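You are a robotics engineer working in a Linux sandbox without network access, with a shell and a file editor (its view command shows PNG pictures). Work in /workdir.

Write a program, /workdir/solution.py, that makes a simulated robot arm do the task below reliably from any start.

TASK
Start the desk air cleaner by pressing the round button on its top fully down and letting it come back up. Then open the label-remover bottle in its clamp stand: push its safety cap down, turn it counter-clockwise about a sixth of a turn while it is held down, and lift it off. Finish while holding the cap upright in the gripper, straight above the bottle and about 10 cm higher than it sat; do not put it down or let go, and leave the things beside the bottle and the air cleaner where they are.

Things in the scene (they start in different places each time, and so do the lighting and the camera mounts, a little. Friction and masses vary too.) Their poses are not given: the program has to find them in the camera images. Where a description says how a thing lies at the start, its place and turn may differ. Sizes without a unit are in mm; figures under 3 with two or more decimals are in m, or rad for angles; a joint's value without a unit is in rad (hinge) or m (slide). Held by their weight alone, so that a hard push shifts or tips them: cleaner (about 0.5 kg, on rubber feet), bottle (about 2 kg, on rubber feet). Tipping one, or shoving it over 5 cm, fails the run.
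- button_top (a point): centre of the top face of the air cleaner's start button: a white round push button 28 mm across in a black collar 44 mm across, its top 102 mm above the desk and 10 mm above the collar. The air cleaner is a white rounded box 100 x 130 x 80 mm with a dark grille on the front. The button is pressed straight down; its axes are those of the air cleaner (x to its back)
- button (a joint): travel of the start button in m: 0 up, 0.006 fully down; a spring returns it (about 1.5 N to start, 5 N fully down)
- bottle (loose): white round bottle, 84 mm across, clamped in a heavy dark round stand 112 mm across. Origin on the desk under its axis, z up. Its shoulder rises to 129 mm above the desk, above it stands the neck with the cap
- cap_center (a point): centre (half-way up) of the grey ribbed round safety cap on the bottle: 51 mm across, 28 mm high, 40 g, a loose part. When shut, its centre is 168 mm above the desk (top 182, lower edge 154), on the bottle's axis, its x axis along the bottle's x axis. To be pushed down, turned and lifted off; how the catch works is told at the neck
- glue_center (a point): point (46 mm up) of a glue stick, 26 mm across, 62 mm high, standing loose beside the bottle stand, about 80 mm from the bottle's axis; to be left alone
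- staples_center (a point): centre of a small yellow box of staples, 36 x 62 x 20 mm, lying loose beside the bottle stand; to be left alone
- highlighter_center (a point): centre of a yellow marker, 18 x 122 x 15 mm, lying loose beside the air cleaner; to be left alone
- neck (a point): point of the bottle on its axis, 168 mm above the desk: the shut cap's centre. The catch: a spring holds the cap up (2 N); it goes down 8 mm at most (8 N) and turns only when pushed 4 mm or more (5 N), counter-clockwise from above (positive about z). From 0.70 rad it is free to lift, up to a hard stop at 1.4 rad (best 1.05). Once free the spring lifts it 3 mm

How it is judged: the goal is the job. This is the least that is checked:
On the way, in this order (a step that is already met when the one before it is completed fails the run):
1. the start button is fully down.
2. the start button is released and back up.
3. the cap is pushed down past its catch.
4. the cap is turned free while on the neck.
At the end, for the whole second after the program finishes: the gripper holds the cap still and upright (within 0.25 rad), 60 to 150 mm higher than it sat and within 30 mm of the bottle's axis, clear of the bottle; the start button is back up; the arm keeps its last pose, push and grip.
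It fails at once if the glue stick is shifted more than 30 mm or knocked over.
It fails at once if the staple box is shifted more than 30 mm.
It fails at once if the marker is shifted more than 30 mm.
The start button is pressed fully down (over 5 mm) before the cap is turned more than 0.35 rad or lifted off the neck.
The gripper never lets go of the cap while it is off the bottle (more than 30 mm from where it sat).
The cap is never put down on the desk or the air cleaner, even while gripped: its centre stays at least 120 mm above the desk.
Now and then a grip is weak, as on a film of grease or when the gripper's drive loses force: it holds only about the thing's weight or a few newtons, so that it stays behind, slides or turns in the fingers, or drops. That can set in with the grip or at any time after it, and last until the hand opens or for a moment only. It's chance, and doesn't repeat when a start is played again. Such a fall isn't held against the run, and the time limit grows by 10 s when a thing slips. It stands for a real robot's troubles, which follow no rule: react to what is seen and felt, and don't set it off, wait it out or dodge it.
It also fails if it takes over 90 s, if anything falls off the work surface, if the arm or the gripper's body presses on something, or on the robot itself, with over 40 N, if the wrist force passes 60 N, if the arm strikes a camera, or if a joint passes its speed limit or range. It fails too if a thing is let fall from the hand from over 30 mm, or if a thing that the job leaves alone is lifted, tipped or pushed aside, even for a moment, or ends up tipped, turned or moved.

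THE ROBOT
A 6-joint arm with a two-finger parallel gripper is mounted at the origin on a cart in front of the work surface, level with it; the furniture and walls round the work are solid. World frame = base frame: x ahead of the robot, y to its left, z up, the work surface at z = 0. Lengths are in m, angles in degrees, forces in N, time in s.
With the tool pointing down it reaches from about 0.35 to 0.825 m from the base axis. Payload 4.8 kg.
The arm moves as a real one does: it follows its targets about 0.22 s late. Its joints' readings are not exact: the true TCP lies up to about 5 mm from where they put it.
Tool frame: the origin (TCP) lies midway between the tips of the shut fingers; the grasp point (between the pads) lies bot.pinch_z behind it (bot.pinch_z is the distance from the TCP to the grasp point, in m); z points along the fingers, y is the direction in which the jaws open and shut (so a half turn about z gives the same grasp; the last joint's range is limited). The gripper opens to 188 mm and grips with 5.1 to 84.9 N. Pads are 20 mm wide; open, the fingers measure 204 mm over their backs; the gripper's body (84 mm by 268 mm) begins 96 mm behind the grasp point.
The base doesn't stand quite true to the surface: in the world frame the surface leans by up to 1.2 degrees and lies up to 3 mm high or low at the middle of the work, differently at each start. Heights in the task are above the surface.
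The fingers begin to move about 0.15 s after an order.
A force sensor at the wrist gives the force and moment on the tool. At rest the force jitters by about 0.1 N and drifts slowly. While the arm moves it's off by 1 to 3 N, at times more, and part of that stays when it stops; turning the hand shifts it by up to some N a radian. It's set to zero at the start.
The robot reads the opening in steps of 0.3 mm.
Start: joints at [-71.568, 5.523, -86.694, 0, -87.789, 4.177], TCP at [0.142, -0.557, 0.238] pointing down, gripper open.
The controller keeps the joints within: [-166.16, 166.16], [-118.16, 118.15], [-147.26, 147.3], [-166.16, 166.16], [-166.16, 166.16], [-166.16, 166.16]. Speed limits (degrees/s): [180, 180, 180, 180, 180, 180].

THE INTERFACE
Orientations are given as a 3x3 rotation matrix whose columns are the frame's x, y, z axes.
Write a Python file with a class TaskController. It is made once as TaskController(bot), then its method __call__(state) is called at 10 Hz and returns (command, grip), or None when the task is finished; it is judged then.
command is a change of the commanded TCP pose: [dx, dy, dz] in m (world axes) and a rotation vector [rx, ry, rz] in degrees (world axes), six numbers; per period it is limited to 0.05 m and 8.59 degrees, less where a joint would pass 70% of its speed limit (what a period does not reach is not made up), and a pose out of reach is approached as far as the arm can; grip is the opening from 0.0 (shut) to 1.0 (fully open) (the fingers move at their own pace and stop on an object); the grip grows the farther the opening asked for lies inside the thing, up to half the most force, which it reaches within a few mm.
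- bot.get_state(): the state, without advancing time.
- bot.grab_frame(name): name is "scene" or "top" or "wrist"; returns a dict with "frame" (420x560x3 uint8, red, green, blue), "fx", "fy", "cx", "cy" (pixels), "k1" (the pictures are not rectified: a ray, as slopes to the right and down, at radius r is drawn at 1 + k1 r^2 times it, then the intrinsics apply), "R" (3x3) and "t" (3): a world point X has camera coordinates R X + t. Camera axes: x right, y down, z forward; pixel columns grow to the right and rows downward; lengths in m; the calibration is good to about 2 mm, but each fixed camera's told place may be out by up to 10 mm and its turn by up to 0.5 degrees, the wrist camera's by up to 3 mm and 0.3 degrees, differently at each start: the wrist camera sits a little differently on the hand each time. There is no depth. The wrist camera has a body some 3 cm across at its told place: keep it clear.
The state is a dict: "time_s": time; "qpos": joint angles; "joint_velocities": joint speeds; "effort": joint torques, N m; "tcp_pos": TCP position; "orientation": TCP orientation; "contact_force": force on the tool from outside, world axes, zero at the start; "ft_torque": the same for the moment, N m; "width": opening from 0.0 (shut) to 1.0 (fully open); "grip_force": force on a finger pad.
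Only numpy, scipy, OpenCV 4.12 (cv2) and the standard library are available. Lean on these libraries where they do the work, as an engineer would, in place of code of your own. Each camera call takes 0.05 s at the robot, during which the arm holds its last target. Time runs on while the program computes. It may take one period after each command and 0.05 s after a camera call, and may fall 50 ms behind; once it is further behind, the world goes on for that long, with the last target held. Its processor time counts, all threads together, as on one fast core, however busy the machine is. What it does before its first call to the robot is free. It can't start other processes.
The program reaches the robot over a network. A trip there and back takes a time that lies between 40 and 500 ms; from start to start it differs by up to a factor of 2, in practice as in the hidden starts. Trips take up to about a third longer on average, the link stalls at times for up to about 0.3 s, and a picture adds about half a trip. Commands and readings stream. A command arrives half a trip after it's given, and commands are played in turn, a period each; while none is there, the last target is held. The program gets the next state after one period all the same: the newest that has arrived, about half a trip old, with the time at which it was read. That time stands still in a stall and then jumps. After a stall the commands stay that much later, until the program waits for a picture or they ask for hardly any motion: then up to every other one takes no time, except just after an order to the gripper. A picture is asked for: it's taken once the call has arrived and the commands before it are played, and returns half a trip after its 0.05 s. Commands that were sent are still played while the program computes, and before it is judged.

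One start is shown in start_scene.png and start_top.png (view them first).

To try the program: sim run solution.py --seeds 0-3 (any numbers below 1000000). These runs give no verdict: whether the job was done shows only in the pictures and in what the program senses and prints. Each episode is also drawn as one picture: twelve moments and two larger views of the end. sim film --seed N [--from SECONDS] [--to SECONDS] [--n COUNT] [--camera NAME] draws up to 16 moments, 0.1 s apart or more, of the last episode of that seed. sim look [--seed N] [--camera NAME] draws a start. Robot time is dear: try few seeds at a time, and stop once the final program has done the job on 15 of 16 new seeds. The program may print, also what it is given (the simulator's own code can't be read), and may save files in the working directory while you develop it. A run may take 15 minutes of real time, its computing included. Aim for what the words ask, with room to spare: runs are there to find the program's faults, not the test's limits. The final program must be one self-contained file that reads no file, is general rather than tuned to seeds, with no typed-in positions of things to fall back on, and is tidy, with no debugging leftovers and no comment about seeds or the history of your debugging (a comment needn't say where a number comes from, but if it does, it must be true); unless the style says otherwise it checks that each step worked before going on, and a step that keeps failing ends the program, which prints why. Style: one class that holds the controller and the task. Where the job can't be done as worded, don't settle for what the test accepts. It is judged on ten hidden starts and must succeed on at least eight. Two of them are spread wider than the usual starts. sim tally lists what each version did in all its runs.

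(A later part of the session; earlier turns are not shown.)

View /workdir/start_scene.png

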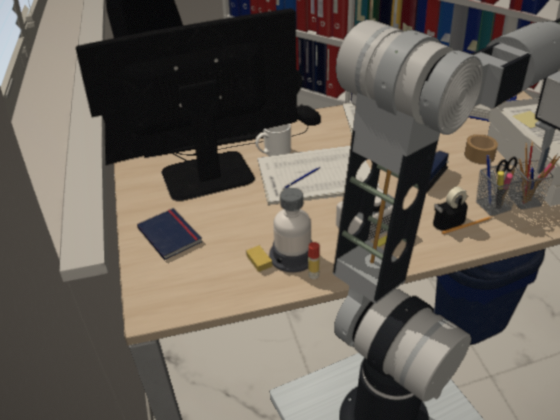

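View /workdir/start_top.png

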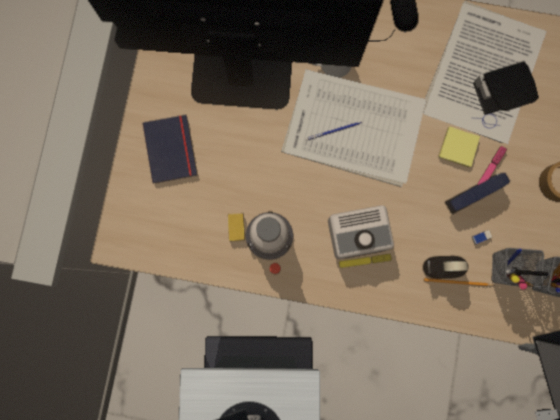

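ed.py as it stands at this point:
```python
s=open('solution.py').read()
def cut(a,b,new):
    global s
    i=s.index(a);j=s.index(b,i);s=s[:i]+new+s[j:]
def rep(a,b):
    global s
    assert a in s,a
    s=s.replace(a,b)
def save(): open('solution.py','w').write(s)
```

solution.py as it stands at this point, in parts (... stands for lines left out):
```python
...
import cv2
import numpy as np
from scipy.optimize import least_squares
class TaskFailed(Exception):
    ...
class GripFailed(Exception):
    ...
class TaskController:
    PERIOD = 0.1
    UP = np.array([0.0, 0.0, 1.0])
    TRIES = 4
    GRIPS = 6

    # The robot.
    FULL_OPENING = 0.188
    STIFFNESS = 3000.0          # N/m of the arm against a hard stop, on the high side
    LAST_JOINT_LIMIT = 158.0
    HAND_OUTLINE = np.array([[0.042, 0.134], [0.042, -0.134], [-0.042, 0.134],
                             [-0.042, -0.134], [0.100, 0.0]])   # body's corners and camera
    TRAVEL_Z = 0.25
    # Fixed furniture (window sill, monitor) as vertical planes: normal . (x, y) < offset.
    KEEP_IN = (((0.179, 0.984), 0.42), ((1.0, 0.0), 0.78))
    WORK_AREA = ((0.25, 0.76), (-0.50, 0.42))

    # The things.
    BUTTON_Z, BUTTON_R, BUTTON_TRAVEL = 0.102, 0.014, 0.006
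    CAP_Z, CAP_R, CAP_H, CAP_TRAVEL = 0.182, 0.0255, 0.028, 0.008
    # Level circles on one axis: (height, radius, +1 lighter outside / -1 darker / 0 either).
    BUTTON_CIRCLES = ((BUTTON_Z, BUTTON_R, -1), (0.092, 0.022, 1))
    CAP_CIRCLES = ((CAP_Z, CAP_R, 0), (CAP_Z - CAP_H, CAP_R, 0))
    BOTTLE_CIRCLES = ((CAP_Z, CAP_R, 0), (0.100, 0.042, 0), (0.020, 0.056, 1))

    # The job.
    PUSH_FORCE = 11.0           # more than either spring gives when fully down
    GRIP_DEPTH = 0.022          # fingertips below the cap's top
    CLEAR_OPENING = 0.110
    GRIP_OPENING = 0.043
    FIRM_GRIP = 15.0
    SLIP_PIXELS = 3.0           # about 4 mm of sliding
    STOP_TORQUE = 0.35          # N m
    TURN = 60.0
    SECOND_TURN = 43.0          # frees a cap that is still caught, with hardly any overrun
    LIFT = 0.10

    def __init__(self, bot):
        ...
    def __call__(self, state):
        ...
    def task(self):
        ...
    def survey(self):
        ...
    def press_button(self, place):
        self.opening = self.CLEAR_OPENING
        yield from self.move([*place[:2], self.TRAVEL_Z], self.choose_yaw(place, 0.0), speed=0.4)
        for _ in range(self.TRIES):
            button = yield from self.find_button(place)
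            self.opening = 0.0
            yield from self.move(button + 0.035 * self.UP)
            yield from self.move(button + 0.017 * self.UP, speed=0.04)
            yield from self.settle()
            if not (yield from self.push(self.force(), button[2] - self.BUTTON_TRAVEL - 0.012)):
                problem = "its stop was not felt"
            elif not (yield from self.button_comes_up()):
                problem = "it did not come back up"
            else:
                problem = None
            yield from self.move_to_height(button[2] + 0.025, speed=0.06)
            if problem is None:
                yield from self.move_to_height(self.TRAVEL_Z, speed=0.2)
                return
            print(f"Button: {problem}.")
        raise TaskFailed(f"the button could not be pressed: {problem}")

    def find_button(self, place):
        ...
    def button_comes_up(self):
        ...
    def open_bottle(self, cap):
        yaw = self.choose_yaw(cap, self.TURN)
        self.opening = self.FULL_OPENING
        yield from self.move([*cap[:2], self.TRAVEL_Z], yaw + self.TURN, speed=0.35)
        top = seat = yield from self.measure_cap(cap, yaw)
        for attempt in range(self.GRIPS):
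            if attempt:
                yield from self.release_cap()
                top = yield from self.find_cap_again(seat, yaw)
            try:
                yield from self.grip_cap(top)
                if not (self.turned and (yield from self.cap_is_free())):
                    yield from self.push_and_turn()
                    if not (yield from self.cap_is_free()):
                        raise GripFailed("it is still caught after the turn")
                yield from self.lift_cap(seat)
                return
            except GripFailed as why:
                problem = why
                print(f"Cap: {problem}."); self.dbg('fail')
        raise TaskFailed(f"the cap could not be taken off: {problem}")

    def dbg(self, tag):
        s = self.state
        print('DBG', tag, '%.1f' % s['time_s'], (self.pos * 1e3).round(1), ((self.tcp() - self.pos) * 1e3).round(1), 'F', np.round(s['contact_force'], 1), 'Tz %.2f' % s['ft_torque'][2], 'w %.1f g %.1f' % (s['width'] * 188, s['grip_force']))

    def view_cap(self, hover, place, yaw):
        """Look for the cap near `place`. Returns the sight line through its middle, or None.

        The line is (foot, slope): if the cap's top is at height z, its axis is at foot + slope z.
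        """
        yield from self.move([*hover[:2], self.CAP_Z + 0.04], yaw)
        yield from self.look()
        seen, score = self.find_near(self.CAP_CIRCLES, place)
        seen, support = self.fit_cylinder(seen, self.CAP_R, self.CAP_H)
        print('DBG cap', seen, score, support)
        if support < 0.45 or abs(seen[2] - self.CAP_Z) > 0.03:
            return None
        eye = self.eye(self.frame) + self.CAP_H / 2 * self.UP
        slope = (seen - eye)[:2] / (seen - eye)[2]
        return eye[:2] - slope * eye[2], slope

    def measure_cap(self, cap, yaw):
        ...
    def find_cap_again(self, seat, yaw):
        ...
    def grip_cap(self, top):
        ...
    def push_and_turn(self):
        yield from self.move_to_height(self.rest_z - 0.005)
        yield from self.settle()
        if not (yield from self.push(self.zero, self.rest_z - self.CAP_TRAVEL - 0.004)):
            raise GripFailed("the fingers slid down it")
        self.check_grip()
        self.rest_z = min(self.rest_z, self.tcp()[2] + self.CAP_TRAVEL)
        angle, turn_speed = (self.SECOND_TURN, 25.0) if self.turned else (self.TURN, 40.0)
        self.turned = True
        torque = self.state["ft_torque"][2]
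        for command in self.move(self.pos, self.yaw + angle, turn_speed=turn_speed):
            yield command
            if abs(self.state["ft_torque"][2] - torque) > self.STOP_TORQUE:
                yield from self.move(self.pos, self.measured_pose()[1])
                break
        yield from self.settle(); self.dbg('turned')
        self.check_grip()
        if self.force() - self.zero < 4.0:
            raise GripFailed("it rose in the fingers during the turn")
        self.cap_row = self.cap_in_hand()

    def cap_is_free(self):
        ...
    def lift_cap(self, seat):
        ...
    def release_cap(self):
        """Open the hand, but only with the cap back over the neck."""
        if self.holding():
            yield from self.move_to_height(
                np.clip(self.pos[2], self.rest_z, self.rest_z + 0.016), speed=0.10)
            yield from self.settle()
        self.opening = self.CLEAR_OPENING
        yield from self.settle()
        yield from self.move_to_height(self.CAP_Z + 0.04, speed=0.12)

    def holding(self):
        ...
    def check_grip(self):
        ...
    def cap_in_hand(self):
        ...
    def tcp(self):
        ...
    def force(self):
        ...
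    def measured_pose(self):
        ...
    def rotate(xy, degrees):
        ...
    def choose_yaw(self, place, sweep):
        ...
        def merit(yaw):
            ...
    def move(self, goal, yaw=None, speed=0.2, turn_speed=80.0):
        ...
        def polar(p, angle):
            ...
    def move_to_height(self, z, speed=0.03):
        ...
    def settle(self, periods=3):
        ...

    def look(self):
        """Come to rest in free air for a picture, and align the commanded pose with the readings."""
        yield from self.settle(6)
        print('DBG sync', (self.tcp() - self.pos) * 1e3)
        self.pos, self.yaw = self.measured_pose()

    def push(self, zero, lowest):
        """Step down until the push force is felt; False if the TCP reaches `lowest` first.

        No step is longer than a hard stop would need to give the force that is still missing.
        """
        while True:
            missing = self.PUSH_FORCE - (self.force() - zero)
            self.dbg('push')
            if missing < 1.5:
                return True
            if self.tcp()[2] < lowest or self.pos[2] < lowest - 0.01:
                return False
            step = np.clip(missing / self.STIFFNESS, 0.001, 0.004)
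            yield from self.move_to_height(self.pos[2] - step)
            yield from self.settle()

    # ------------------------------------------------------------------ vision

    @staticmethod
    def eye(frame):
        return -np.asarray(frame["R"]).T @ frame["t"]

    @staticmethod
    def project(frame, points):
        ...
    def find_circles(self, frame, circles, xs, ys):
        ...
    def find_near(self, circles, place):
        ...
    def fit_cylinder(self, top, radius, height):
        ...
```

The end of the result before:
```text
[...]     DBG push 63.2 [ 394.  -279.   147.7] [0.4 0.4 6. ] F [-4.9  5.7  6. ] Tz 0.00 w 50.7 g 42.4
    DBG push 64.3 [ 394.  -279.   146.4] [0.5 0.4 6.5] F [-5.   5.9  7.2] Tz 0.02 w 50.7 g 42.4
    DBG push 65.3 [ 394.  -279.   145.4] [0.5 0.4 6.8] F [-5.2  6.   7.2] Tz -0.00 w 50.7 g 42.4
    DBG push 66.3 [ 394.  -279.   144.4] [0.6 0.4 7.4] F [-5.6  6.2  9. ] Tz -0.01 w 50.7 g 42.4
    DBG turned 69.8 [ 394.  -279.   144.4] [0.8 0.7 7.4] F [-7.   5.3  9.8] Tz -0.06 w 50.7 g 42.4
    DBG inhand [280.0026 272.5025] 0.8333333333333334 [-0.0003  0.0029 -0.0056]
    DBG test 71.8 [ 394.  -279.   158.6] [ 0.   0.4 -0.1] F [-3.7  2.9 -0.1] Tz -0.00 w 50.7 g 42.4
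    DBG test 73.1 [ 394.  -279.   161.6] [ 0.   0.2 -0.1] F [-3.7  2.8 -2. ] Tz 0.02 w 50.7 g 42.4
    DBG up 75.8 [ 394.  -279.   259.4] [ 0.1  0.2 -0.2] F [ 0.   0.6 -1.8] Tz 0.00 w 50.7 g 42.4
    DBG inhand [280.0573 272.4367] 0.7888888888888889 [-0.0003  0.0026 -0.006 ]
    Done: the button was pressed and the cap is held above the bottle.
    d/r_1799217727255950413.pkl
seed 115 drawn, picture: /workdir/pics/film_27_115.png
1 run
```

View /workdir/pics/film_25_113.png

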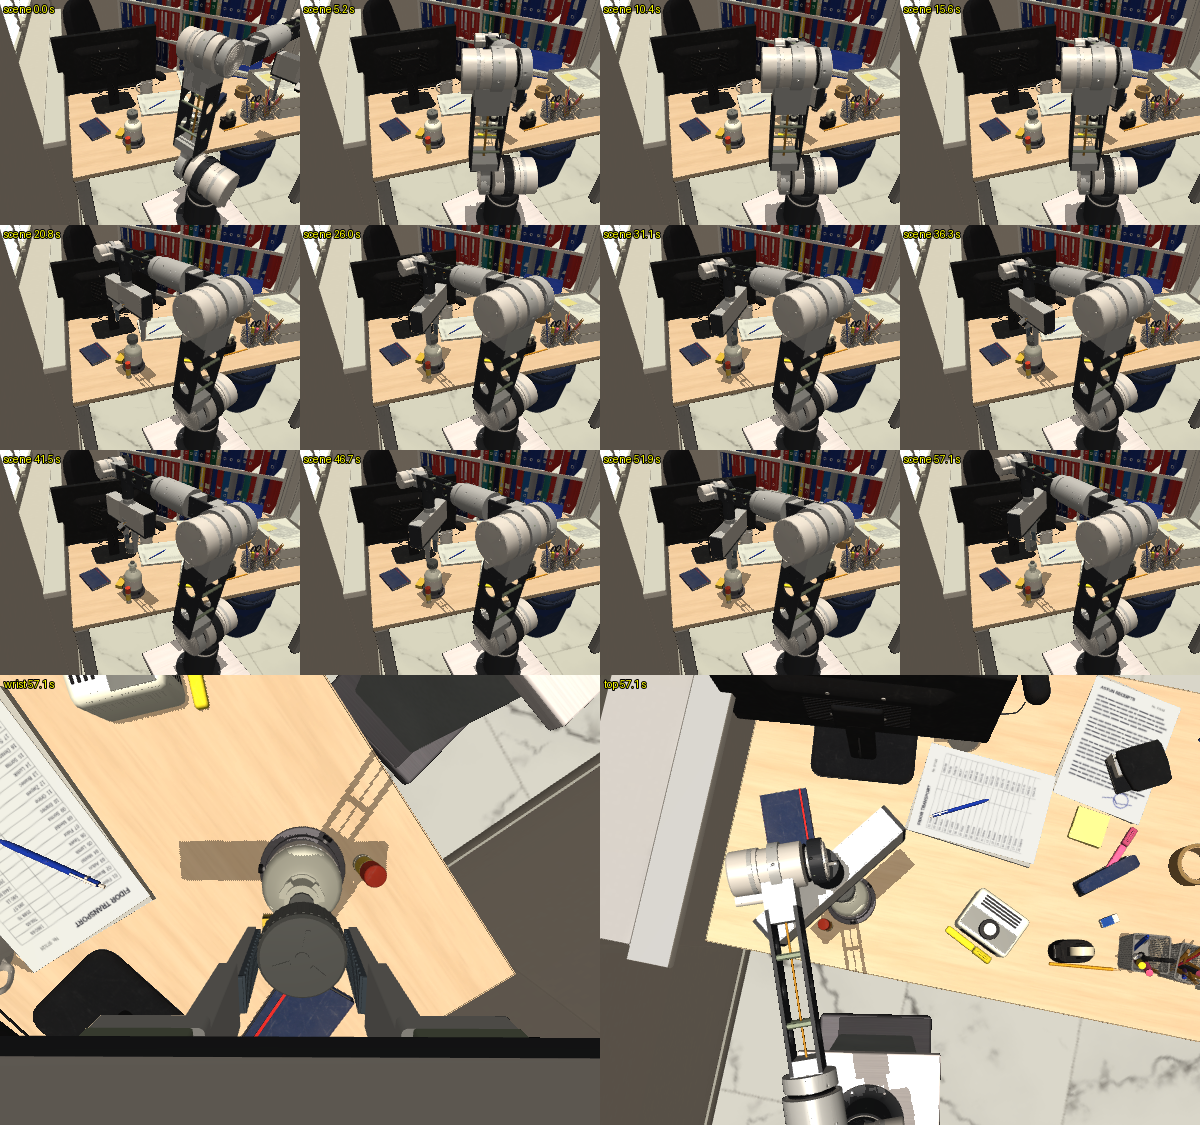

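```bash
cd /workdir; python3 -c "
import pickle,glob,numpy as np
for f in sorted(glob.glob('d/r_*'))[3:]:
  L=pickle.load(open(f,'rb'));g=[s['grip_force'] for s,*_ in L['log'][-55:]];print(round(min(g),1),end=' ')"
cat > edit.py <<'E'
from ed import *
import ed,re
cut('    def push(self','    # ------------------------------------------------------------------ vision','''    def push(self, spring, zero, lowest):
        """Step down until a sprung part is felt on its stop; False if `lowest` comes first.

        Readings come late, so each step is kept short enough to be safe without them.
        """
        travel, first_force, last_force = spring
        while True:
            force = self.force() - zero
            if force > self.PUSH_FORCE - 1.5:
                return True
            if self.tcp()[2] < lowest or self.pos[2] < lowest - 0.01:
                return False
            travel_left = np.interp(force, (first_force, last_force), (travel, 0.0))
            flex = (self.PUSH_FORCE - max(force, last_force)) / self.STIFFNESS
            yield from self.move_to_height(self.pos[2] - 0.7 * travel_left - max(flex, 0.001))
            yield from self.settle()

''')
rep('''            if not (yield from self.push(self.force(), button[2] - self.BUTTON_TRAVEL - 0.012)):''','''            lowest = button[2] - self.BUTTON_TRAVEL - 0.012
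            if not (yield from self.push(self.BUTTON_SPRING, self.force(), lowest)):''')
rep('''        yield from self.move_to_height(self.rest_z - 0.005)
        yield from self.settle()
        if not (yield from self.push(self.zero, self.rest_z - self.CAP_TRAVEL - 0.004)):''','''        lowest = self.rest_z - self.CAP_TRAVEL - 0.003
        if not (yield from self.push(self.CAP_SPRING, self.zero, lowest)):''')
rep('''    # Level circles''','''    # Springs: (travel, force at its start, force at its end).
    BUTTON_SPRING = (BUTTON_TRAVEL, 1.5, 5.0)
    CAP_SPRING = (CAP_TRAVEL, 2.0, 8.0)
    # Level circles''')
rep("STIFFNESS = 3000.0          # N/m of the arm against a hard stop, on the high side","STIFFNESS = 3500.0          # N/m, roughly, of the arm against a hard stop")
rep("FIRM_GRIP = 15.0","FIRM_GRIP = 28.0            # a sound grip gives 42")
rep('''            try:
                yield from self.grip_cap(top)
                if not (self.turned and (yield''','''            # A cap that was let go in mid-turn stays low, under its catch.
            maybe_free = self.turned and top[2] > seat[2] - 0.002
            try:
                yield from self.grip_cap(top)
                if not (maybe_free and (yield''')
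rep("Come to rest in free air for a picture, and align the commanded pose with the readings.","Come to rest in free air, and align the commanded pose with the readings.")
rep('''        """Open the hand, but only with the cap back over the neck."""''','''        """Open the hand, but only with the cap back on the neck, and rise clear."""''')
cut('    def dbg','    def view_cap','')
ed.s=re.sub(r"; self\.dbg\('\w+'\)","",ed.s)
ed.s=re.sub(r" *print\('DBG.*\n","",ed.s)
rep("seen, score = self.find_near(self.CAP_CIRCLES","seen, _ = self.find_near(self.CAP_CIRCLES")
save()
E
python3 edit.py; cat solution.py; awk 'length>100' solution.py; sim run solution.py --seeds 200-203
```

```text
42.4 42.4 42.4 42.4 42.4 42.4 42.4 42.4 42.4 42.3 42.4 42.4 42.4 42.4 42.4 42.4 42.0 0.0 0.0 0.0 42.3 42.4 """Press the air cleaner's start button, then push, turn and lift off the bottle's safety cap.

The top camera finds both things roughly, the wrist camera finds them exactly, and the
pushes are made by feel. Lengths are in m, forces in N, angles in degrees.
"""
import cv2
import numpy as np
from scipy.optimize import least_squares


class TaskFailed(Exception):
    """A step cannot be completed; the message says why."""


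class GripFailed(Exception):
    """This grip on the cap did not do the job; a new one may."""


class TaskController:
    PERIOD = 0.1
    UP = np.array([0.0, 0.0, 1.0])
    TRIES = 4
    GRIPS = 6

    # The robot.
    FULL_OPENING = 0.188
    STIFFNESS = 3500.0          # N/m, roughly, of the arm against a hard stop
    LAST_JOINT_LIMIT = 158.0
    HAND_OUTLINE = np.array([[0.042, 0.134], [0.042, -0.134], [-0.042, 0.134],
                             [-0.042, -0.134], [0.100, 0.0]])   # body's corners and camera
    TRAVEL_Z = 0.25
    # Fixed furniture (window sill, monitor) as vertical planes: normal . (x, y) < offset.
    KEEP_IN = (((0.179, 0.984), 0.42), ((1.0, 0.0), 0.78))
    WORK_AREA = ((0.25, 0.76), (-0.50, 0.42))

    # The things.
    BUTTON_Z, BUTTON_R, BUTTON_TRAVEL = 0.102, 0.014, 0.006
    CAP_Z, CAP_R, CAP_H, CAP_TRAVEL = 0.182, 0.0255, 0.028, 0.008
    # Springs: (travel, force at its start, force at its end).
    BUTTON_SPRING = (BUTTON_TRAVEL, 1.5, 5.0)
    CAP_SPRING = (CAP_TRAVEL, 2.0, 8.0)
    # Level circles on one axis: (height, radius, +1 lighter outside / -1 darker / 0 either).
    BUTTON_CIRCLES = ((BUTTON_Z, BUTTON_R, -1), (0.092, 0.022, 1))
    CAP_CIRCLES = ((CAP_Z, CAP_R, 0), (CAP_Z - CAP_H, CAP_R, 0))
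    BOTTLE_CIRCLES = ((CAP_Z, CAP_R, 0), (0.100, 0.042, 0), (0.020, 0.056, 1))

    # The job.
    PUSH_FORCE = 11.0           # more than either spring gives when fully down
    GRIP_DEPTH = 0.022          # fingertips below the cap's top
    CLEAR_OPENING = 0.110
    GRIP_OPENING = 0.043
    FIRM_GRIP = 28.0            # a sound grip gives 42
    SLIP_PIXELS = 3.0           # about 4 mm of sliding
    STOP_TORQUE = 0.35          # N m
    TURN = 60.0
    SECOND_TURN = 43.0          # frees a cap that is still caught, with hardly any overrun
    LIFT = 0.10

    def __init__(self, bot):
        self.bot = bot
        self.state = bot.get_state()
        self.pos, self.yaw = self.measured_pose()     # the commanded pose, tool pointing down
        self.opening = self.FULL_OPENING
        self.frame = None                             # newest wrist picture
        self.mount_error = np.zeros(2)                # of the wrist camera, in the hand's axes
        self.turned = False                           # whether a turn of the cap was tried
        self.rest_z = None                            # TCP height with the gripped cap at rest
        self.zero = None                              # force reading before the grip
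        self.cap_row = None                         # the held cap's row in the picture
        self.steps = self.task()

    def __call__(self, state):
        self.state = state
        try:
            return next(self.steps), self.opening / self.FULL_OPENING
        except StopIteration:
            print("Done: the button was pressed and the cap is held above the bottle.")
        except TaskFailed as why:
            print(f"Stopped: {why}.")
        return None

    # ------------------------------------------------------------------ the task

    def task(self):
        button, cap = self.survey()
        yield from self.press_button(button)
        yield from self.open_bottle(cap)

    def survey(self):
        """Rough places of the button's top and the cap's top, from the top camera."""
        xs, ys = (np.arange(*span, 0.003) for span in self.WORK_AREA)
        for _ in range(self.TRIES):
            frame = self.bot.grab_frame("top")
            button, button_score = self.find_circles(frame, self.BUTTON_CIRCLES, xs, ys)
            cap, cap_score = self.find_circles(frame, self.BOTTLE_CIRCLES, xs, ys)
            if button_score > 0.65 and cap_score > 0.42:
                return button, cap
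        raise TaskFailed("the top camera does not show both the button and the bottle")

    def press_button(self, place):
        self.opening = self.CLEAR_OPENING
        yield from self.move([*place[:2], self.TRAVEL_Z], self.choose_yaw(place, 0.0), speed=0.4)
        for _ in range(self.TRIES):
            button = yield from self.find_button(place)
            self.opening = 0.0
            yield from self.move(button + 0.035 * self.UP)
            yield from self.move(button + 0.017 * self.UP, speed=0.04)
            yield from self.settle()
            lowest = button[2] - self.BUTTON_TRAVEL - 0.012
            if not (yield from self.push(self.BUTTON_SPRING, self.force(), lowest)):
                problem = "its stop was not felt"
            elif not (yield from self.button_comes_up()):
                problem = "it did not come back up"
            else:
                problem = None
            yield from self.move_to_height(button[2] + 0.025, speed=0.06)
            if problem is None:
                yield from self.move_to_height(self.TRAVEL_Z, speed=0.2)
                return
            print(f"Button: {problem}.")
        raise TaskFailed(f"the button could not be pressed: {problem}")

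    def find_button(self, place):
        self.opening = self.CLEAR_OPENING
        for attempt in range(self.TRIES):
            yield from self.move([*place[:2], self.BUTTON_Z + 0.06 + 0.02 * attempt])
            yield from self.look()
            button, score = self.find_near(self.BUTTON_CIRCLES, place)
            if score > 0.55:
                return button
        raise TaskFailed("the wrist camera does not show the button")

    def button_comes_up(self):
        """Let go of the fully pressed button, then feel lightly for its top."""
        top = self.tcp()[2] + self.BUTTON_TRAVEL
        yield from self.move_to_height(top + 0.007)
        yield from self.settle(6)
        zero = self.force()
        yield from self.move_to_height(top - 0.002)
        yield from self.settle(5)
        return self.force() - zero > 1.0

    def open_bottle(self, cap):
        yaw = self.choose_yaw(cap, self.TURN)
        self.opening = self.FULL_OPENING
        yield from self.move([*cap[:2], self.TRAVEL_Z], yaw + self.TURN, speed=0.35)
        top = seat = yield from self.measure_cap(cap, yaw)
        for attempt in range(self.GRIPS):
            if attempt:
                yield from self.release_cap()
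                top = yield from self.find_cap_again(seat, yaw)
            # A cap that was let go in mid-turn stays low, under its catch.
            maybe_free = self.turned and top[2] > seat[2] - 0.002
            try:
                yield from self.grip_cap(top)
                if not (maybe_free and (yield from self.cap_is_free())):
                    yield from self.push_and_turn()
                    if not (yield from self.cap_is_free()):
                        raise GripFailed("it is still caught after the turn")
                yield from self.lift_cap(seat)
                return
            except GripFailed as why:
                problem = why
                print(f"Cap: {problem}.")
        raise TaskFailed(f"the cap could not be taken off: {problem}")

    def view_cap(self, hover, place, yaw):
        """Look for the cap near `place`. Returns the sight line through its middle, or None.

        The line is (foot, slope): if the cap's top is at height z, its axis is at foot + slope z.
        """
        yield from self.move([*hover[:2], self.CAP_Z + 0.04], yaw)
        yield from self.look()
        seen, _ = self.find_near(self.CAP_CIRCLES, place)
        seen, support = self.fit_cylinder(seen, self.CAP_R, self.CAP_H)
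        if support < 0.45 or abs(seen[2] - self.CAP_Z) > 0.03:
            return None
        eye = self.eye(self.frame) + self.CAP_H / 2 * self.UP
        slope = (seen - eye)[:2] / (seen - eye)[2]
        return eye[:2] - slope * eye[2], slope

    def measure_cap(self, cap, yaw):
        """The centre of the cap's top, from three views.

        A step aside gives the height. A turn of the hand gives the camera's mount error,
        which turns with it.
        """
        views = ((0.0, yaw + self.TURN), (-0.055, yaw), (0.0, yaw))
        for _ in range(self.TRIES):
            rows, feet = [], []
            for aside, angle in views:
                line = yield from self.view_cap(cap + [0.0, aside, 0.0], cap, angle)
                if line is None:
                    break
                foot, slope = line
                rows.append(np.column_stack([np.eye(2), -slope, self.rotate(np.eye(2), angle)]))
                feet.append(foot)
                cap = np.array([*(foot + slope * self.CAP_Z), self.CAP_Z])
            else:
                rows, feet = np.vstack(rows), np.hstack(feet)
                solution = np.linalg.lstsq(rows, feet, rcond=None)[0]
                top, self.mount_error = solution[:3], solution[3:]
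                if (np.abs(rows @ solution - feet).max() < 0.001
                        and abs(top[2] - self.CAP_Z) < 0.018
                        and np.linalg.norm(self.mount_error) < 0.010):
                    return top
            views = [(aside - 0.006, angle) for aside, angle in views]
        raise TaskFailed("the wrist camera cannot measure the cap")

    def find_cap_again(self, seat, yaw):
        """The centre of the cap's top after a failed grip, taking it to be on the neck."""
        for attempt in range(self.TRIES):
            line = yield from self.view_cap(seat - [0.0, 0.006 * attempt, 0.0], seat, yaw)
            if line is None:
                continue
            foot, slope = line[0] - self.rotate(self.mount_error, yaw), line[1]
            on_axis = slope @ (seat[:2] - foot) / (slope @ slope)
            z = np.clip(on_axis, seat[2] - self.CAP_TRAVEL, seat[2] + 0.012)
            top = np.array([*(foot + slope * z), z])
            if np.linalg.norm(top[:2] - seat[:2]) < 0.02:
                return top
        raise TaskFailed("the cap is no longer on the bottle")

    def grip_cap(self, top):
        self.opening = 2 * self.CAP_R + 0.020
        yield from self.move([*top[:2], self.pos[2]])
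        goal = top - self.GRIP_DEPTH * self.UP
        yield from self.move(goal, speed=0.08)
        yield from self.look()
        self.rest_z, self.zero = goal[2], self.force()
        yield from self.move(goal)
        for opening in np.linspace(self.opening, self.GRIP_OPENING, 10):
            self.opening = opening
            yield np.zeros(6)
        yield from self.settle()
        self.check_grip()
        self.cap_row = self.cap_in_hand()

    def push_and_turn(self):
        lowest = self.rest_z - self.CAP_TRAVEL - 0.003
        if not (yield from self.push(self.CAP_SPRING, self.zero, lowest)):
            raise GripFailed("the fingers slid down it")
        self.check_grip()
        self.rest_z = min(self.rest_z, self.tcp()[2] + self.CAP_TRAVEL)
        angle, turn_speed = (self.SECOND_TURN, 25.0) if self.turned else (self.TURN, 40.0)
        self.turned = True
        torque = self.state["ft_torque"][2]
        for command in self.move(self.pos, self.yaw + angle, turn_speed=turn_speed):
            yield command
            if abs(self.state["ft_torque"][2] - torque) > self.STOP_TORQUE:
                yield from self.move(self.pos, self.measured_pose()[1])
                break
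        yield from self.settle()
        self.check_grip()
        if self.force() - self.zero < 4.0:
            raise GripFailed("it rose in the fingers during the turn")
        self.cap_row = self.cap_in_hand()

    def cap_is_free(self):
        """Pull up in two short steps, too short to carry the bottle off with a caught cap."""
        for rise in (0.0025, 0.0055):
            yield from self.move_to_height(self.rest_z + rise)
            yield from self.settle(5)
            if self.force() - self.zero < -4.0:
                yield from self.move_to_height(self.rest_z)
                return False
        return True

    def lift_cap(self, seat):
        for height, speed in ((self.rest_z + 0.03, 0.05),
                              (seat[2] - self.GRIP_DEPTH + self.LIFT, 0.12)):
            for command in self.move_to_height(height, speed):
                yield command
                self.check_grip()
                if self.force() - self.zero < -10.0:
                    raise GripFailed("it pulls on the bottle")
        yield from self.settle()
        self.check_grip()
        row = self.cap_in_hand()
        if self.cap_row is not None and (row is None or abs(row - self.cap_row) > self.SLIP_PIXELS):
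            raise GripFailed("it slid in the fingers")

    def release_cap(self):
        """Open the hand, but only with the cap back on the neck, and rise clear."""
        if self.holding():
            yield from self.move_to_height(
                np.clip(self.pos[2], self.rest_z, self.rest_z + 0.016), speed=0.10)
            yield from self.settle()
        self.opening = self.CLEAR_OPENING
        yield from self.settle()
        yield from self.move_to_height(self.CAP_Z + 0.04, speed=0.12)

    def holding(self):
        return abs(self.state["width"] * self.FULL_OPENING - 2 * self.CAP_R) < 0.004

    def check_grip(self):
        if not self.holding():
            raise GripFailed("it is not between the fingers")
        if self.state["grip_force"] < self.FIRM_GRIP:
            raise GripFailed("the grip is weak")

    def cap_in_hand(self):
        """The row of the held cap's top in the newest wrist picture, or None if not seen."""
        expected = self.tcp() + [*self.rotate(self.mount_error, self.yaw), self.GRIP_DEPTH]
        top, support = self.fit_cylinder(expected, self.CAP_R, self.CAP_H)
        return self.project(self.frame, top)[1] if support > 0.4 else None

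    # ------------------------------------------------------------------ motion and touch

    def tcp(self):
        return np.array(self.state["tcp_pos"], float)

    def force(self):
        """Upward force on the tool."""
        return self.state["contact_force"][2]

    def measured_pose(self):
        axes = np.asarray(self.state["orientation"])
        return self.tcp(), np.degrees(np.arctan2(axes[1, 0], axes[0, 0]))

    @staticmethod
    def rotate(xy, degrees):
        c, s = np.cos(np.radians(degrees)), np.sin(np.radians(degrees))
        return np.array([[c, -s], [s, c]]) @ xy

    def choose_yaw(self, place, sweep):
        """The nearest turn of the hand from which it can sweep on, clear of the furniture."""
        bearing = np.degrees(np.arctan2(place[1], place[0]))

        def merit(yaw):
            outline = np.hstack([self.rotate(self.HAND_OUTLINE.T, yaw + part * sweep)
                                 for part in np.linspace(0, 1, 5)]).T + place[:2]
            room = min(offset - (outline @ normal).max() for normal, offset in self.KEEP_IN)
            return min(room, 0.06), -abs(yaw + sweep - self.yaw)

        first = bearing - self.LAST_JOINT_LIMIT
        return max(np.arange(first, bearing + 30.0, 3.0), key=merit)

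    def move(self, goal, yaw=None, speed=0.2, turn_speed=80.0):
        """Ease the commanded pose to a goal, along an arc round the base."""
        def polar(p, angle):
            return np.array([np.hypot(p[0], p[1]), np.arctan2(p[1], p[0]), p[2], angle])

        start = polar(self.pos, self.yaw)
        end = polar(goal, self.yaw if yaw is None else yaw)
        length = np.linalg.norm(goal - self.pos)
        duration = 1.5 * max(length / speed, abs(end[3] - start[3]) / turn_speed,
                             np.sqrt(length / 1.5))
        count = int(np.ceil(duration / self.PERIOD))
        for u in np.linspace(0, 1, count + 1)[1:]:
            radius, bearing, z, angle = start + (end - start) * u * u * (3 - 2 * u)
            pos = np.array([radius * np.cos(bearing), radius * np.sin(bearing), z])
            command = np.array([*(pos - self.pos), 0.0, 0.0, angle - self.yaw])
            self.pos, self.yaw = pos, angle
            yield command

    def move_to_height(self, z, speed=0.03):
        return self.move([*self.pos[:2], z], speed=speed)

    def settle(self, periods=3):
        """Wait until the readings show the result of every command sent so far.

        A picture is taken only once those commands are played, whatever the network's delay.
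        """
        for _ in range(periods):
            yield np.zeros(6)
        self.frame = self.bot.grab_frame("wrist")
        for _ in range(8):
            yield np.zeros(6)
            if np.abs(self.state["joint_velocities"]).max() < 1.0:
                break

    def look(self):
        """Come to rest in free air, and align the commanded pose with the readings."""
        yield from self.settle(6)
        self.pos, self.yaw = self.measured_pose()

    def push(self, spring, zero, lowest):
        """Step down until a sprung part is felt on its stop; False if `lowest` comes first.

        Readings come late, so each step is kept short enough to be safe without them.
        """
        travel, first_force, last_force = spring
        while True:
            force = self.force() - zero
            if force > self.PUSH_FORCE - 1.5:
                return True
            if self.tcp()[2] < lowest or self.pos[2] < lowest - 0.01:
                return False
            travel_left = np.interp(force, (first_force, last_force), (travel, 0.0))
            flex = (self.PUSH_FORCE - max(force, last_force)) / self.STIFFNESS
            yield from self.move_to_height(self.pos[2] - 0.7 * travel_left - max(flex, 0.001))
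            yield from self.settle()

    # ------------------------------------------------------------------ vision

    @staticmethod
    def eye(frame):
        return -np.asarray(frame["R"]).T @ frame["t"]

    @staticmethod
    def project(frame, points):
        local = points @ np.asarray(frame["R"]).T + frame["t"]
        slopes = local[..., :2] / local[..., 2:]
        slopes *= 1 + frame["k1"] * (slopes ** 2).sum(-1, keepdims=True)
        return slopes * [frame["fx"], frame["fy"]] + [frame["cx"], frame["cy"]]

    def find_circles(self, frame, circles, xs, ys):
        """Best place on a grid for a stack of level circles: (first one's centre, score to 1)."""
        grey = np.log(cv2.cvtColor(frame["frame"], cv2.COLOR_RGB2GRAY).astype(np.float32) + 10)
        x, y = np.meshgrid(xs, ys, indexing="ij")
        score = 0.0
        for z, radius, polarity in circles:
            pixels = self.project(frame, np.dstack([x, y, np.full_like(x, z)]))
            plan = cv2.remap(grey, pixels.astype(np.float32), None, cv2.INTER_LINEAR,
                             borderMode=cv2.BORDER_REPLICATE)
            edge = (cv2.Sobel(plan, cv2.CV_32F, 0, 1) + 1j * cv2.Sobel(plan, cv2.CV_32F, 1, 0)) / 8
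            edge /= np.hypot(np.abs(edge), 0.03)
            cells = radius / (xs[1] - xs[0])
            i, j = np.mgrid[-int(cells + 3):int(cells + 3) + 1, -int(cells + 3):int(cells + 3) + 1]
            weight = np.exp(-(np.hypot(i, j) - cells) ** 2)
            outward = np.exp(1j * np.arctan2(j, i))
            # Doubling the angles makes an edge count whichever side is the lighter.
            edge, outward = (polarity * edge, outward) if polarity else (edge ** 2, outward ** 2)
            ring = outward * weight / weight.sum()
            score = score + sum(cv2.filter2D(part(edge), -1, part(ring))
                                for part in (np.real, np.imag)) / len(circles)
        i, j = np.unravel_index(score.argmax(), score.shape)
        return np.array([xs[i], ys[j], circles[0][0]]), float(score[i, j])

    def find_near(self, circles, place):
        grid = np.arange(-0.08, 0.08, 0.00125)
        return self.find_circles(self.frame, circles, place[0] + grid, place[1] + grid)

    def fit_cylinder(self, top, radius, height):
        """Fit an upright cylinder's outline: (centre of its top, share of the outline seen)."""
        frame = self.frame
        image = cv2.GaussianBlur(frame["frame"].astype(np.float32), (0, 0), 0.8)
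        eye = self.eye(frame)
        angles = np.linspace(0, 2 * np.pi, 90, endpoint=False)
        outward = np.column_stack([np.cos(angles), np.sin(angles), np.zeros_like(angles)])
        for reach in (5.0, 2.5, 2.0):
            # The outline is the lower rim on the camera's side and the upper rim beyond.
            rim = radius * outward - np.outer(outward @ (eye - top) > radius, height * self.UP)
            pixels = self.project(frame, top + rim)
            along = self.project(frame, top + rim + 1e-4 * np.cross(outward, self.UP)) - pixels
            normal = along[:, ::-1] * [1, -1] / np.linalg.norm(along, axis=1, keepdims=True)
            shifts = np.arange(-reach, reach + 0.01, 0.1)
            outer, inner = (
                cv2.remap(image, np.float32(pixels[:, None] + (shifts + side)[:, None]
                                            * normal[:, None]), None, cv2.INTER_CUBIC)
                for side in (1, -1))
            contrast = np.linalg.norm(outer - inner, axis=2)
            best = contrast.argmax(1)
            found = (best > 0) & (best < len(shifts) - 1) & (contrast.max(1) > 8)
            if found.sum() < 12:
                return top, 0.0
            edges = pixels + shifts[best, None] * normal
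            fit = least_squares(
                lambda p: ((self.project(frame, p + rim) - edges) * normal).sum(1)[found],
                top, loss="cauchy", f_scale=0.4, x_scale=1e-3)
            top = fit.x
        return top, float((np.abs(fit.fun) < 0.8).sum() / len(angles))
seed 200: ran (45.28 s, 0.1 s of it while the program computed)
  peaks (forces smoothed over 0.04 s; joint_speed as a share of its limit): {'wrist_N': 12.9, 'joint_speed': 0.34}
  printed:
    Done: the button was pressed and the cap is held above the bottle.
seed 201: ran (46.38 s, 0.06 s of it while the program computed)
  peaks (forces smoothed over 0.04 s; joint_speed as a share of its limit): {'wrist_N': 9.99, 'joint_speed': 0.37}
  printed:
    Done: the button was pressed and the cap is held above the bottle.
seed 202: ran (41.09 s, 0.1 s of it while the program computed)
  peaks (forces smoothed over 0.04 s; joint_speed as a share of its limit): {'wrist_N': 10.84, 'joint_speed': 0.37}
  printed:
    Done: the button was pressed and the cap is held above the bottle.
seed 203: ran (39.89 s, 0.13 s of it while the program computed)
  peaks (forces smoothed over 0.04 s; joint_speed as a share of its limit): {'wrist_N': 12.16, 'joint_speed': 0.35}
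  printed:
    Done: the button was pressed and the cap is held above the bottle.
seed 200 drawn, picture: /workdir/pics/film_31_200.png
seed 201 drawn, picture: /workdir/pics/film_31_201.png
seed 202 drawn, picture: /workdir/pics/film_31_202.png
seed 203 drawn, picture: /workdir/pics/film_31_203.png
4 run
```

```bash
cd /workdir; cat > edit.py <<'E'
from ed import *
import ed,re
cut('class TaskFailed','    PERIOD','''class TaskController:
    class TaskFailed(Exception):
        """A step cannot be completed; the message says why."""

    class GripFailed(Exception):
        """This grip on the cap did not do the job; a new one may."""

''')
ed.s=re.sub(r"(raise|except) (TaskFailed|GripFailed)",r"\1 self.\2",ed.s)
rep("self.cap_row = None                         #","self.cap_row = None                           #")
rep("        if self.holding():\n            yield from self.move_to_height(","        if self.width() > self.GRIP_OPENING + 0.0015:\n            yield from self.move_to_height(")
cut("    def holding(","    def check_grip","")
rep("if not self.holding():","if abs(self.width() - 2 * self.CAP_R) > 0.004:")
rep("    def force(self):",'''    def width(self):
        return self.state["width"] * self.FULL_OPENING

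    def force(self):''')
rep("self.fit_cylinder(seen, self.CAP_R, self.CAP_H)","self.fit_cap(seen)")
rep("self.fit_cylinder(expected, self.CAP_R, self.CAP_H)","self.fit_cap(expected)")
rep('''    def fit_cylinder(self, top, radius, height):
        """Fit an upright cylinder's outline: (centre of its top, share of the outline seen)."""
        frame = self.frame
''','''    def fit_cap(self, top):
        """Fit the upright cap's outline: (centre of its top, share of the outline seen)."""
        frame, radius, height = self.frame, self.CAP_R, self.CAP_H
''')
save()
E
python3 edit.py; awk 'length>100' solution.py; sim run solution.py --seeds 300-315 | tee final.txt | grep -v "picture\|printed:"
```

```text
seed 300: ran (45.81 s, 0.29 s of it while the program computed)
  peaks (forces smoothed over 0.04 s; joint_speed as a share of its limit): {'wrist_N': 12.34, 'joint_speed': 0.34}
    Done: the button was pressed and the cap is held above the bottle.
seed 301: ran (41.35 s, 0.13 s of it while the program computed)
  peaks (forces smoothed over 0.04 s; joint_speed as a share of its limit): {'wrist_N': 12.99, 'joint_speed': 0.37}
    Done: the button was pressed and the cap is held above the bottle.
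seed 302: ran (59.22 s, 0.17 s of it while the program computed)
  peaks (forces smoothed over 0.04 s; joint_speed as a share of its limit): {'wrist_N': 10.06, 'joint_speed': 0.37}
    Cap: the grip is weak.
    Cap: the grip is weak.
    Done: the button was pressed and the cap is held above the bottle.
seed 303: ran (43.42 s, 0.17 s of it while the program computed)
  peaks (forces smoothed over 0.04 s; joint_speed as a share of its limit): {'wrist_N': 10.42, 'joint_speed': 0.36}
    Done: the button was pressed and the cap is held above the bottle.
seed 304: ran (40.38 s, 0.09 s of it while the program computed)
  peaks (forces smoothed over 0.04 s; joint_speed as a share of its limit): {'wrist_N': 11.07, 'joint_speed': 0.36}
    Done: the button was pressed and the cap is held above the bottle.
seed 305: ran (44.64 s, 0.05 s of it while the program computed)
  peaks (forces smoothed over 0.04 s; joint_speed as a share of its limit): {'wrist_N': 10.16, 'joint_speed': 0.36}
    Done: the button was pressed and the cap is held above the bottle.
seed 306: ran (39.82 s, 0.11 s of it while the program computed)
  peaks (forces smoothed over 0.04 s; joint_speed as a share of its limit): {'wrist_N': 14.32, 'joint_speed': 0.34}
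    Done: the button was pressed and the cap is held above the bottle.
seed 307: ran (38.37 s, 0.12 s of it while the program computed)
  peaks (forces smoothed over 0.04 s; joint_speed as a share of its limit): {'wrist_N': 10.53, 'joint_speed': 0.35}
    Done: the button was pressed and the cap is held above the bottle.
seed 308: ran (42.69 s, 0.14 s of it while the program computed)
  peaks (forces smoothed over 0.04 s; joint_speed as a share of its limit): {'wrist_N': 12.23, 'joint_speed': 0.37}
    Done: the button was pressed and the cap is held above the bottle.
seed 309: ran (41.51 s, 0.07 s of it while the program computed)
  peaks (forces smoothed over 0.04 s; joint_speed as a share of its limit): {'wrist_N': 11.2, 'joint_speed': 0.36}
    Done: the button was pressed and the cap is held above the bottle.
seed 310: ran (41.23 s, 0.07 s of it while the program computed)
  peaks (forces smoothed over 0.04 s; joint_speed as a share of its limit): {'wrist_N': 11.6, 'joint_speed': 0.36}
    Done: the button was pressed and the cap is held above the bottle.
seed 311: ran (44.53 s, 0.1 s of it while the program computed)
  peaks (forces smoothed over 0.04 s; joint_speed as a share of its limit): {'wrist_N': 9.91, 'joint_speed': 0.37}
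    Done: the button was pressed and the cap is held above the bottle.
seed 312: ran (41.88 s, 0.08 s of it while the program computed)
  peaks (forces smoothed over 0.04 s; joint_speed as a share of its limit): {'wrist_N': 14.42, 'joint_speed': 0.36}
    Done: the button was pressed and the cap is held above the bottle.
seed 313: ran (40.13 s, 0.07 s of it while the program computed)
  peaks (forces smoothed over 0.04 s; joint_speed as a share of its limit): {'wrist_N': 12.17, 'joint_speed': 0.35}
    Done: the button was pressed and the cap is held above the bottle.
seed 314: ran (42.08 s, 0.06 s of it while the program computed)
  peaks (forces smoothed over 0.04 s; joint_speed as a share of its limit): {'wrist_N': 12.75, 'joint_speed': 0.37}
    Done: the button was pressed and the cap is held above the bottle.
seed 315: ran (42.28 s, 0.17 s of it while the program computed)
  peaks (forces smoothed over 0.04 s; joint_speed as a share of its limit): {'wrist_N': 13.21, 'joint_speed': 0.35}
    Done: the button was pressed and the cap is held above the bottle.
16 run
```

```bash
cd /workdir; python3 -c "
import cv2,numpy as np,re
F=re.findall(r'picture: (\S+)',open('final.txt').read())
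I=[cv2.imread(f) for f in F]
W=[i[675:,:600][90:400,145:455] for i in I];T=[cv2.resize(i[675:,600:][130:370,60:480],(542,310)) for i in I]
for k in (0,1):
  C=[np.hstack([w,t]) for w,t in zip(W,T)][8*k:8*k+8]
  cv2.imwrite(f'e{k}.png',np.vstack([np.hstack(C[i:i+2]) for i in range(0,8,2)]))
"; sim tally solution.py | tail -15
```

View /workdir/e0.png

View /workdir/e1.png

```text
versions 1-2: 3 runs
version 3, dev.py: 2 runs, on seeds 4-5; peak wrist force 20 N, highest fall 0 mm, largest shift of a thing to be left alone 0 mm
version 4, dev.py: 4 runs, on seeds 46-49; peak wrist force 12 N, highest fall 0 mm, largest shift of a thing to be left alone 0 mm
version 5, dev.py: 4 runs, on seeds 20,23,25,48; peak wrist force 14 N, highest fall 0 mm, largest shift of a thing to be left alone 0 mm
version 6, dev.py: 8 runs, on seeds 100-107; peak wrist force 13 N, highest fall 0 mm, largest shift of a thing to be left alone 0 mm
version 7, dev_push.py: 1 runs, on seeds 110; peak wrist force 12 N, highest fall 0 mm, largest shift of a thing to be left alone 0 mm
version 8, dev_turn.py: 1 runs, on seeds 111; peak wrist force 11 N, highest fall 0 mm, largest shift of a thing to be left alone 0 mm
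version 9, dev_stay.py: 1 runs, on seeds 112; peak wrist force 11 N, highest fall 0 mm, largest shift of a thing to be left alone 0 mm
version 10, dev_drop.py: 1 runs, on seeds 113; peak wrist force 11 N, highest fall 54 mm, largest shift of a thing to be left alone 0 mm
version 11, dev_push.py: 1 runs, on seeds 114; peak wrist force 12 N, highest fall 0 mm, largest shift of a thing to be left alone 0 mm
version 12, dev_turn.py: 1 runs, on seeds 115; peak wrist force 19 N, highest fall 0 mm, largest shift of a thing to be left alone 0 mm
version 13, solution.py: 4 runs, on seeds 200-203; peak wrist force 13 N, highest fall 0 mm, largest shift of a thing to be left alone 0 mm
version 14, solution.py as it stands: 16 runs, on seeds 300-315; peak wrist force 14 N, highest fall 0 mm, largest shift of a thing to be left alone 0 mm
```

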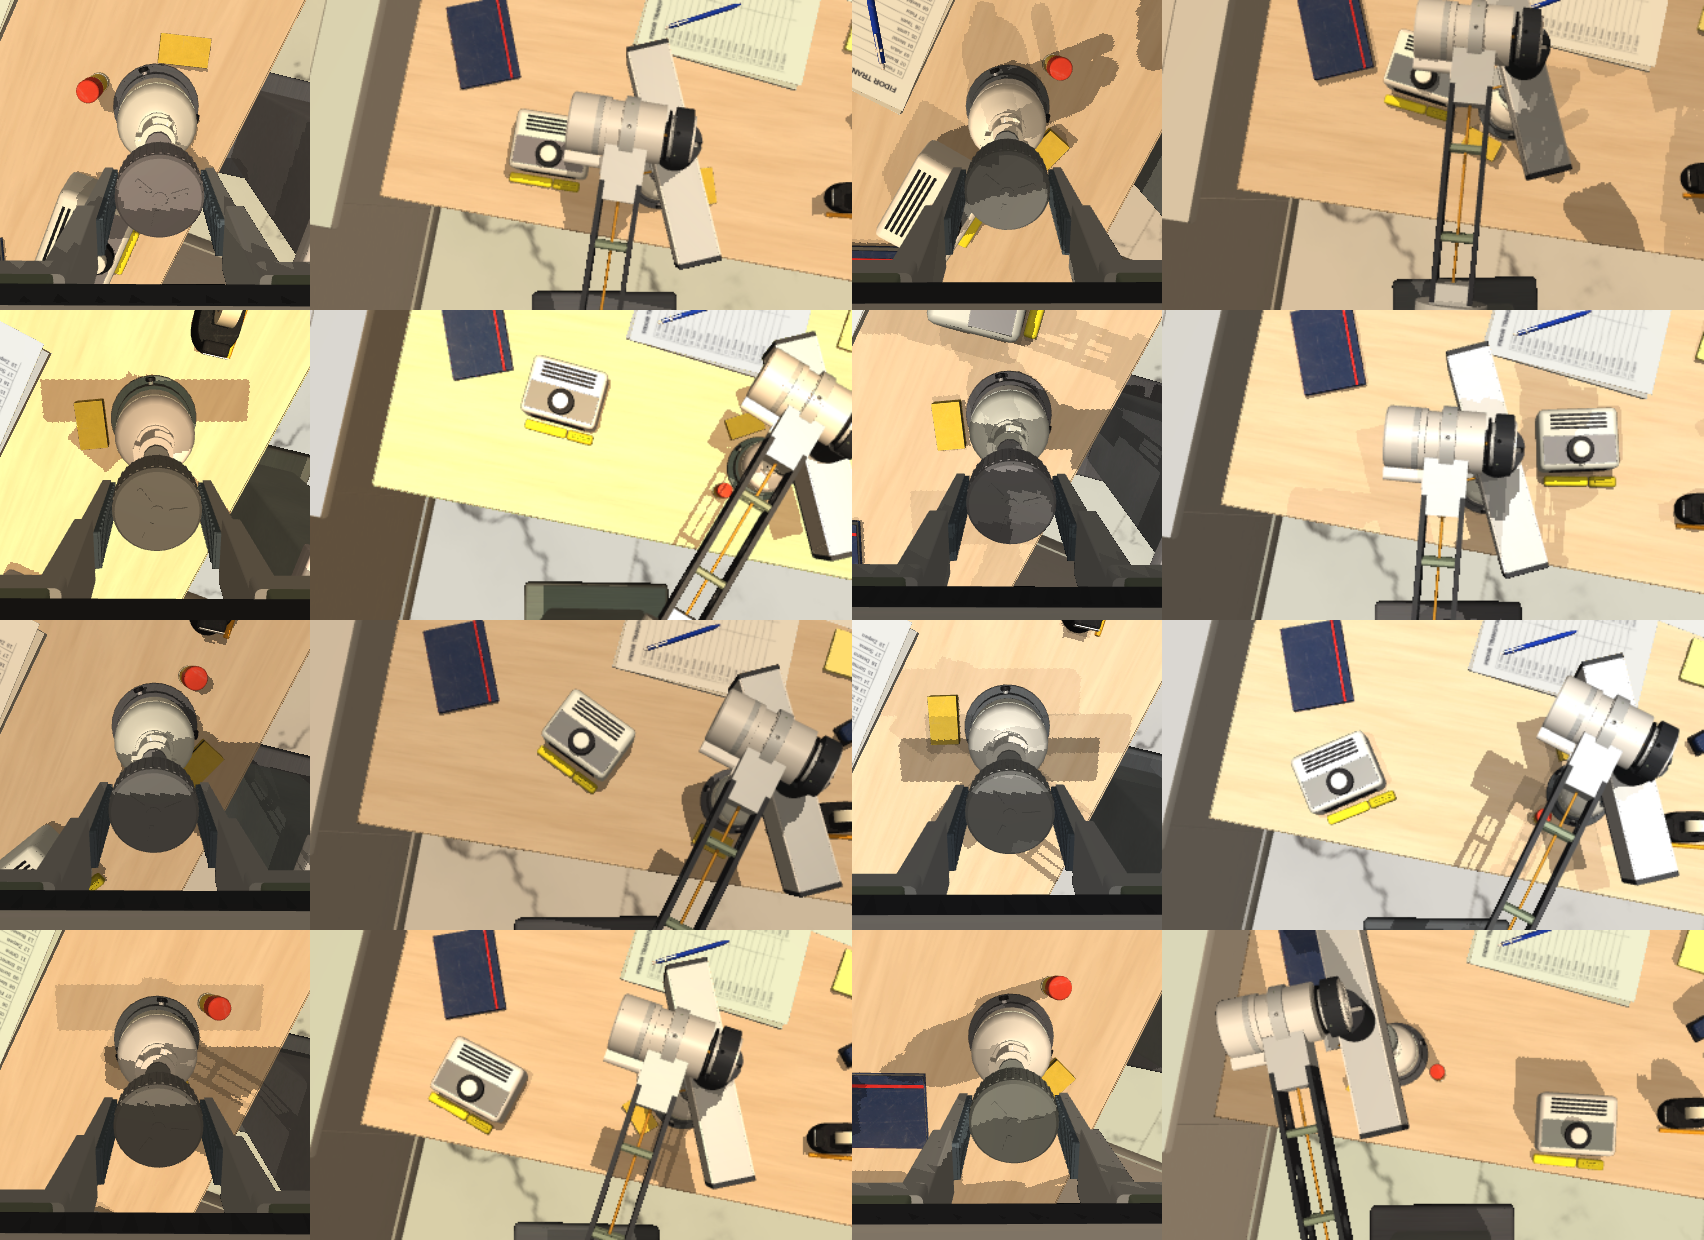

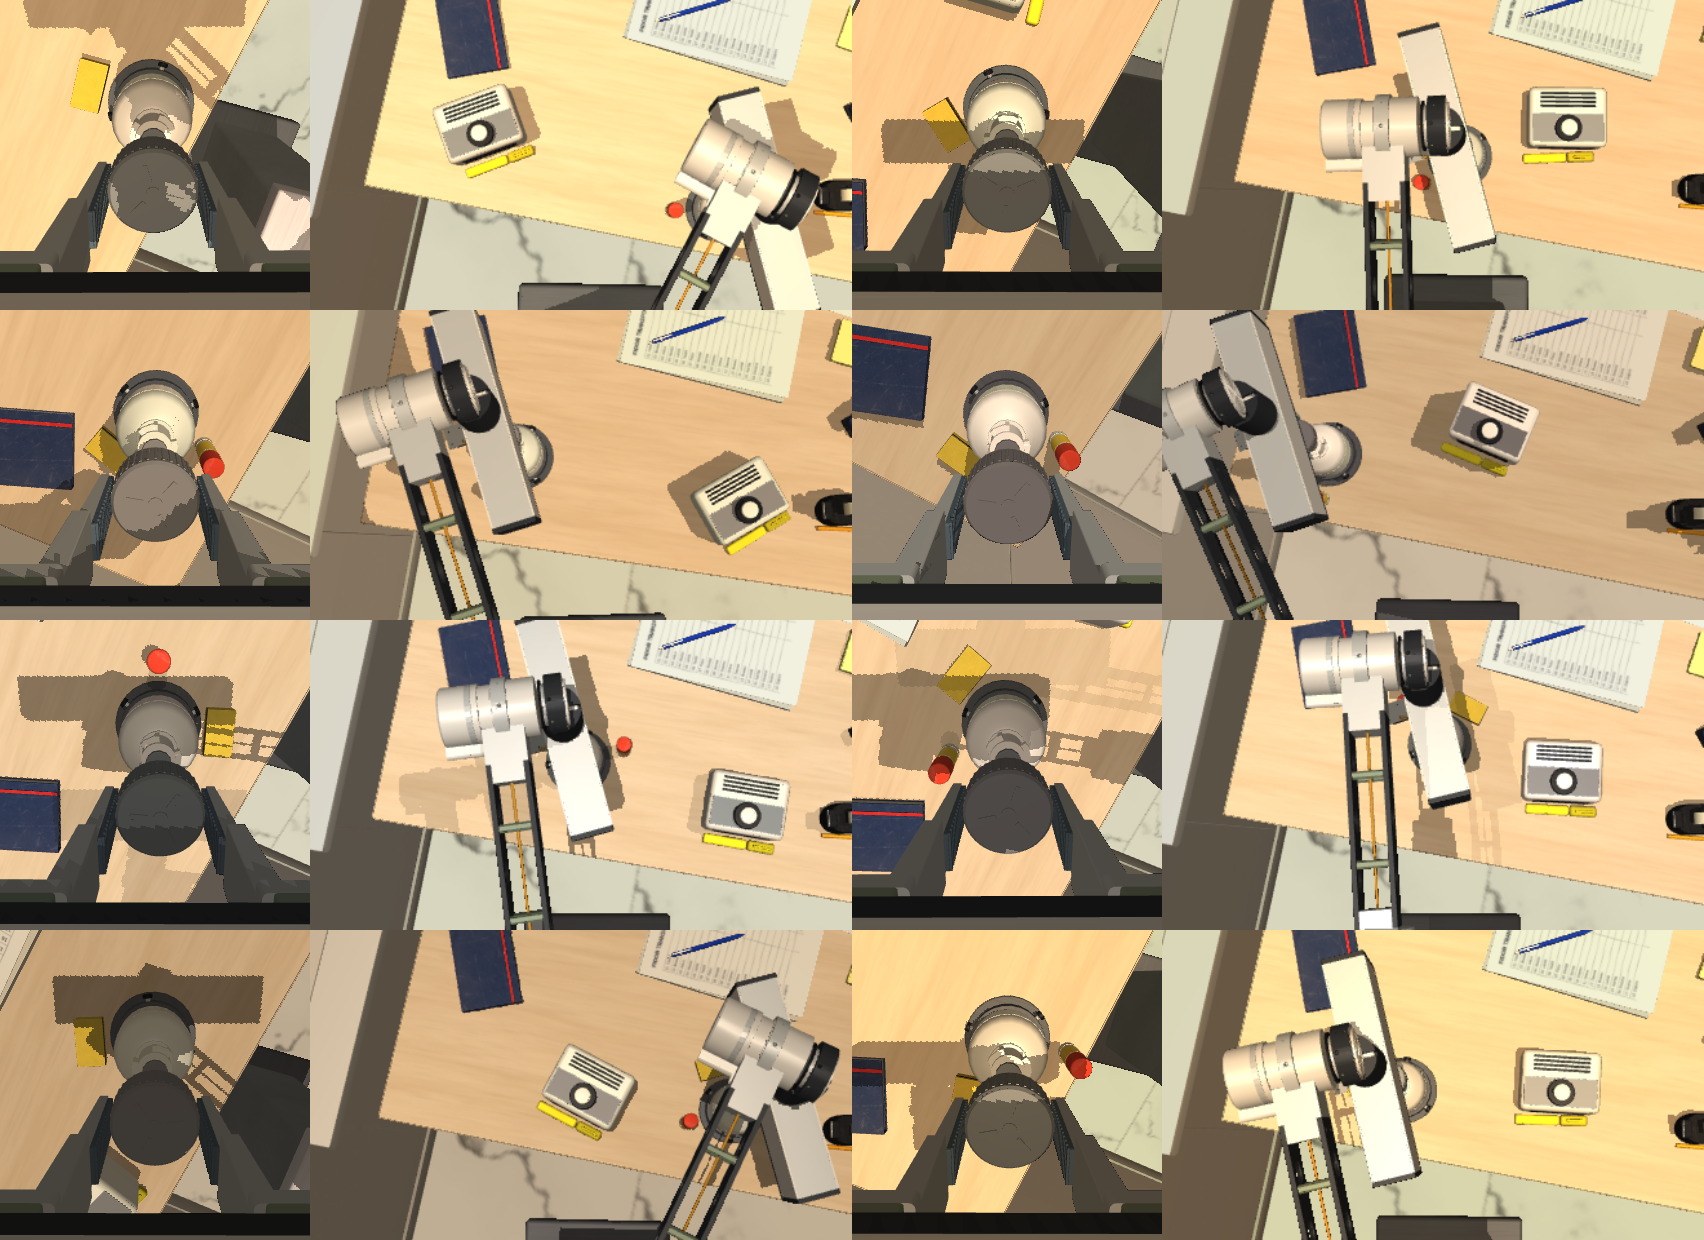

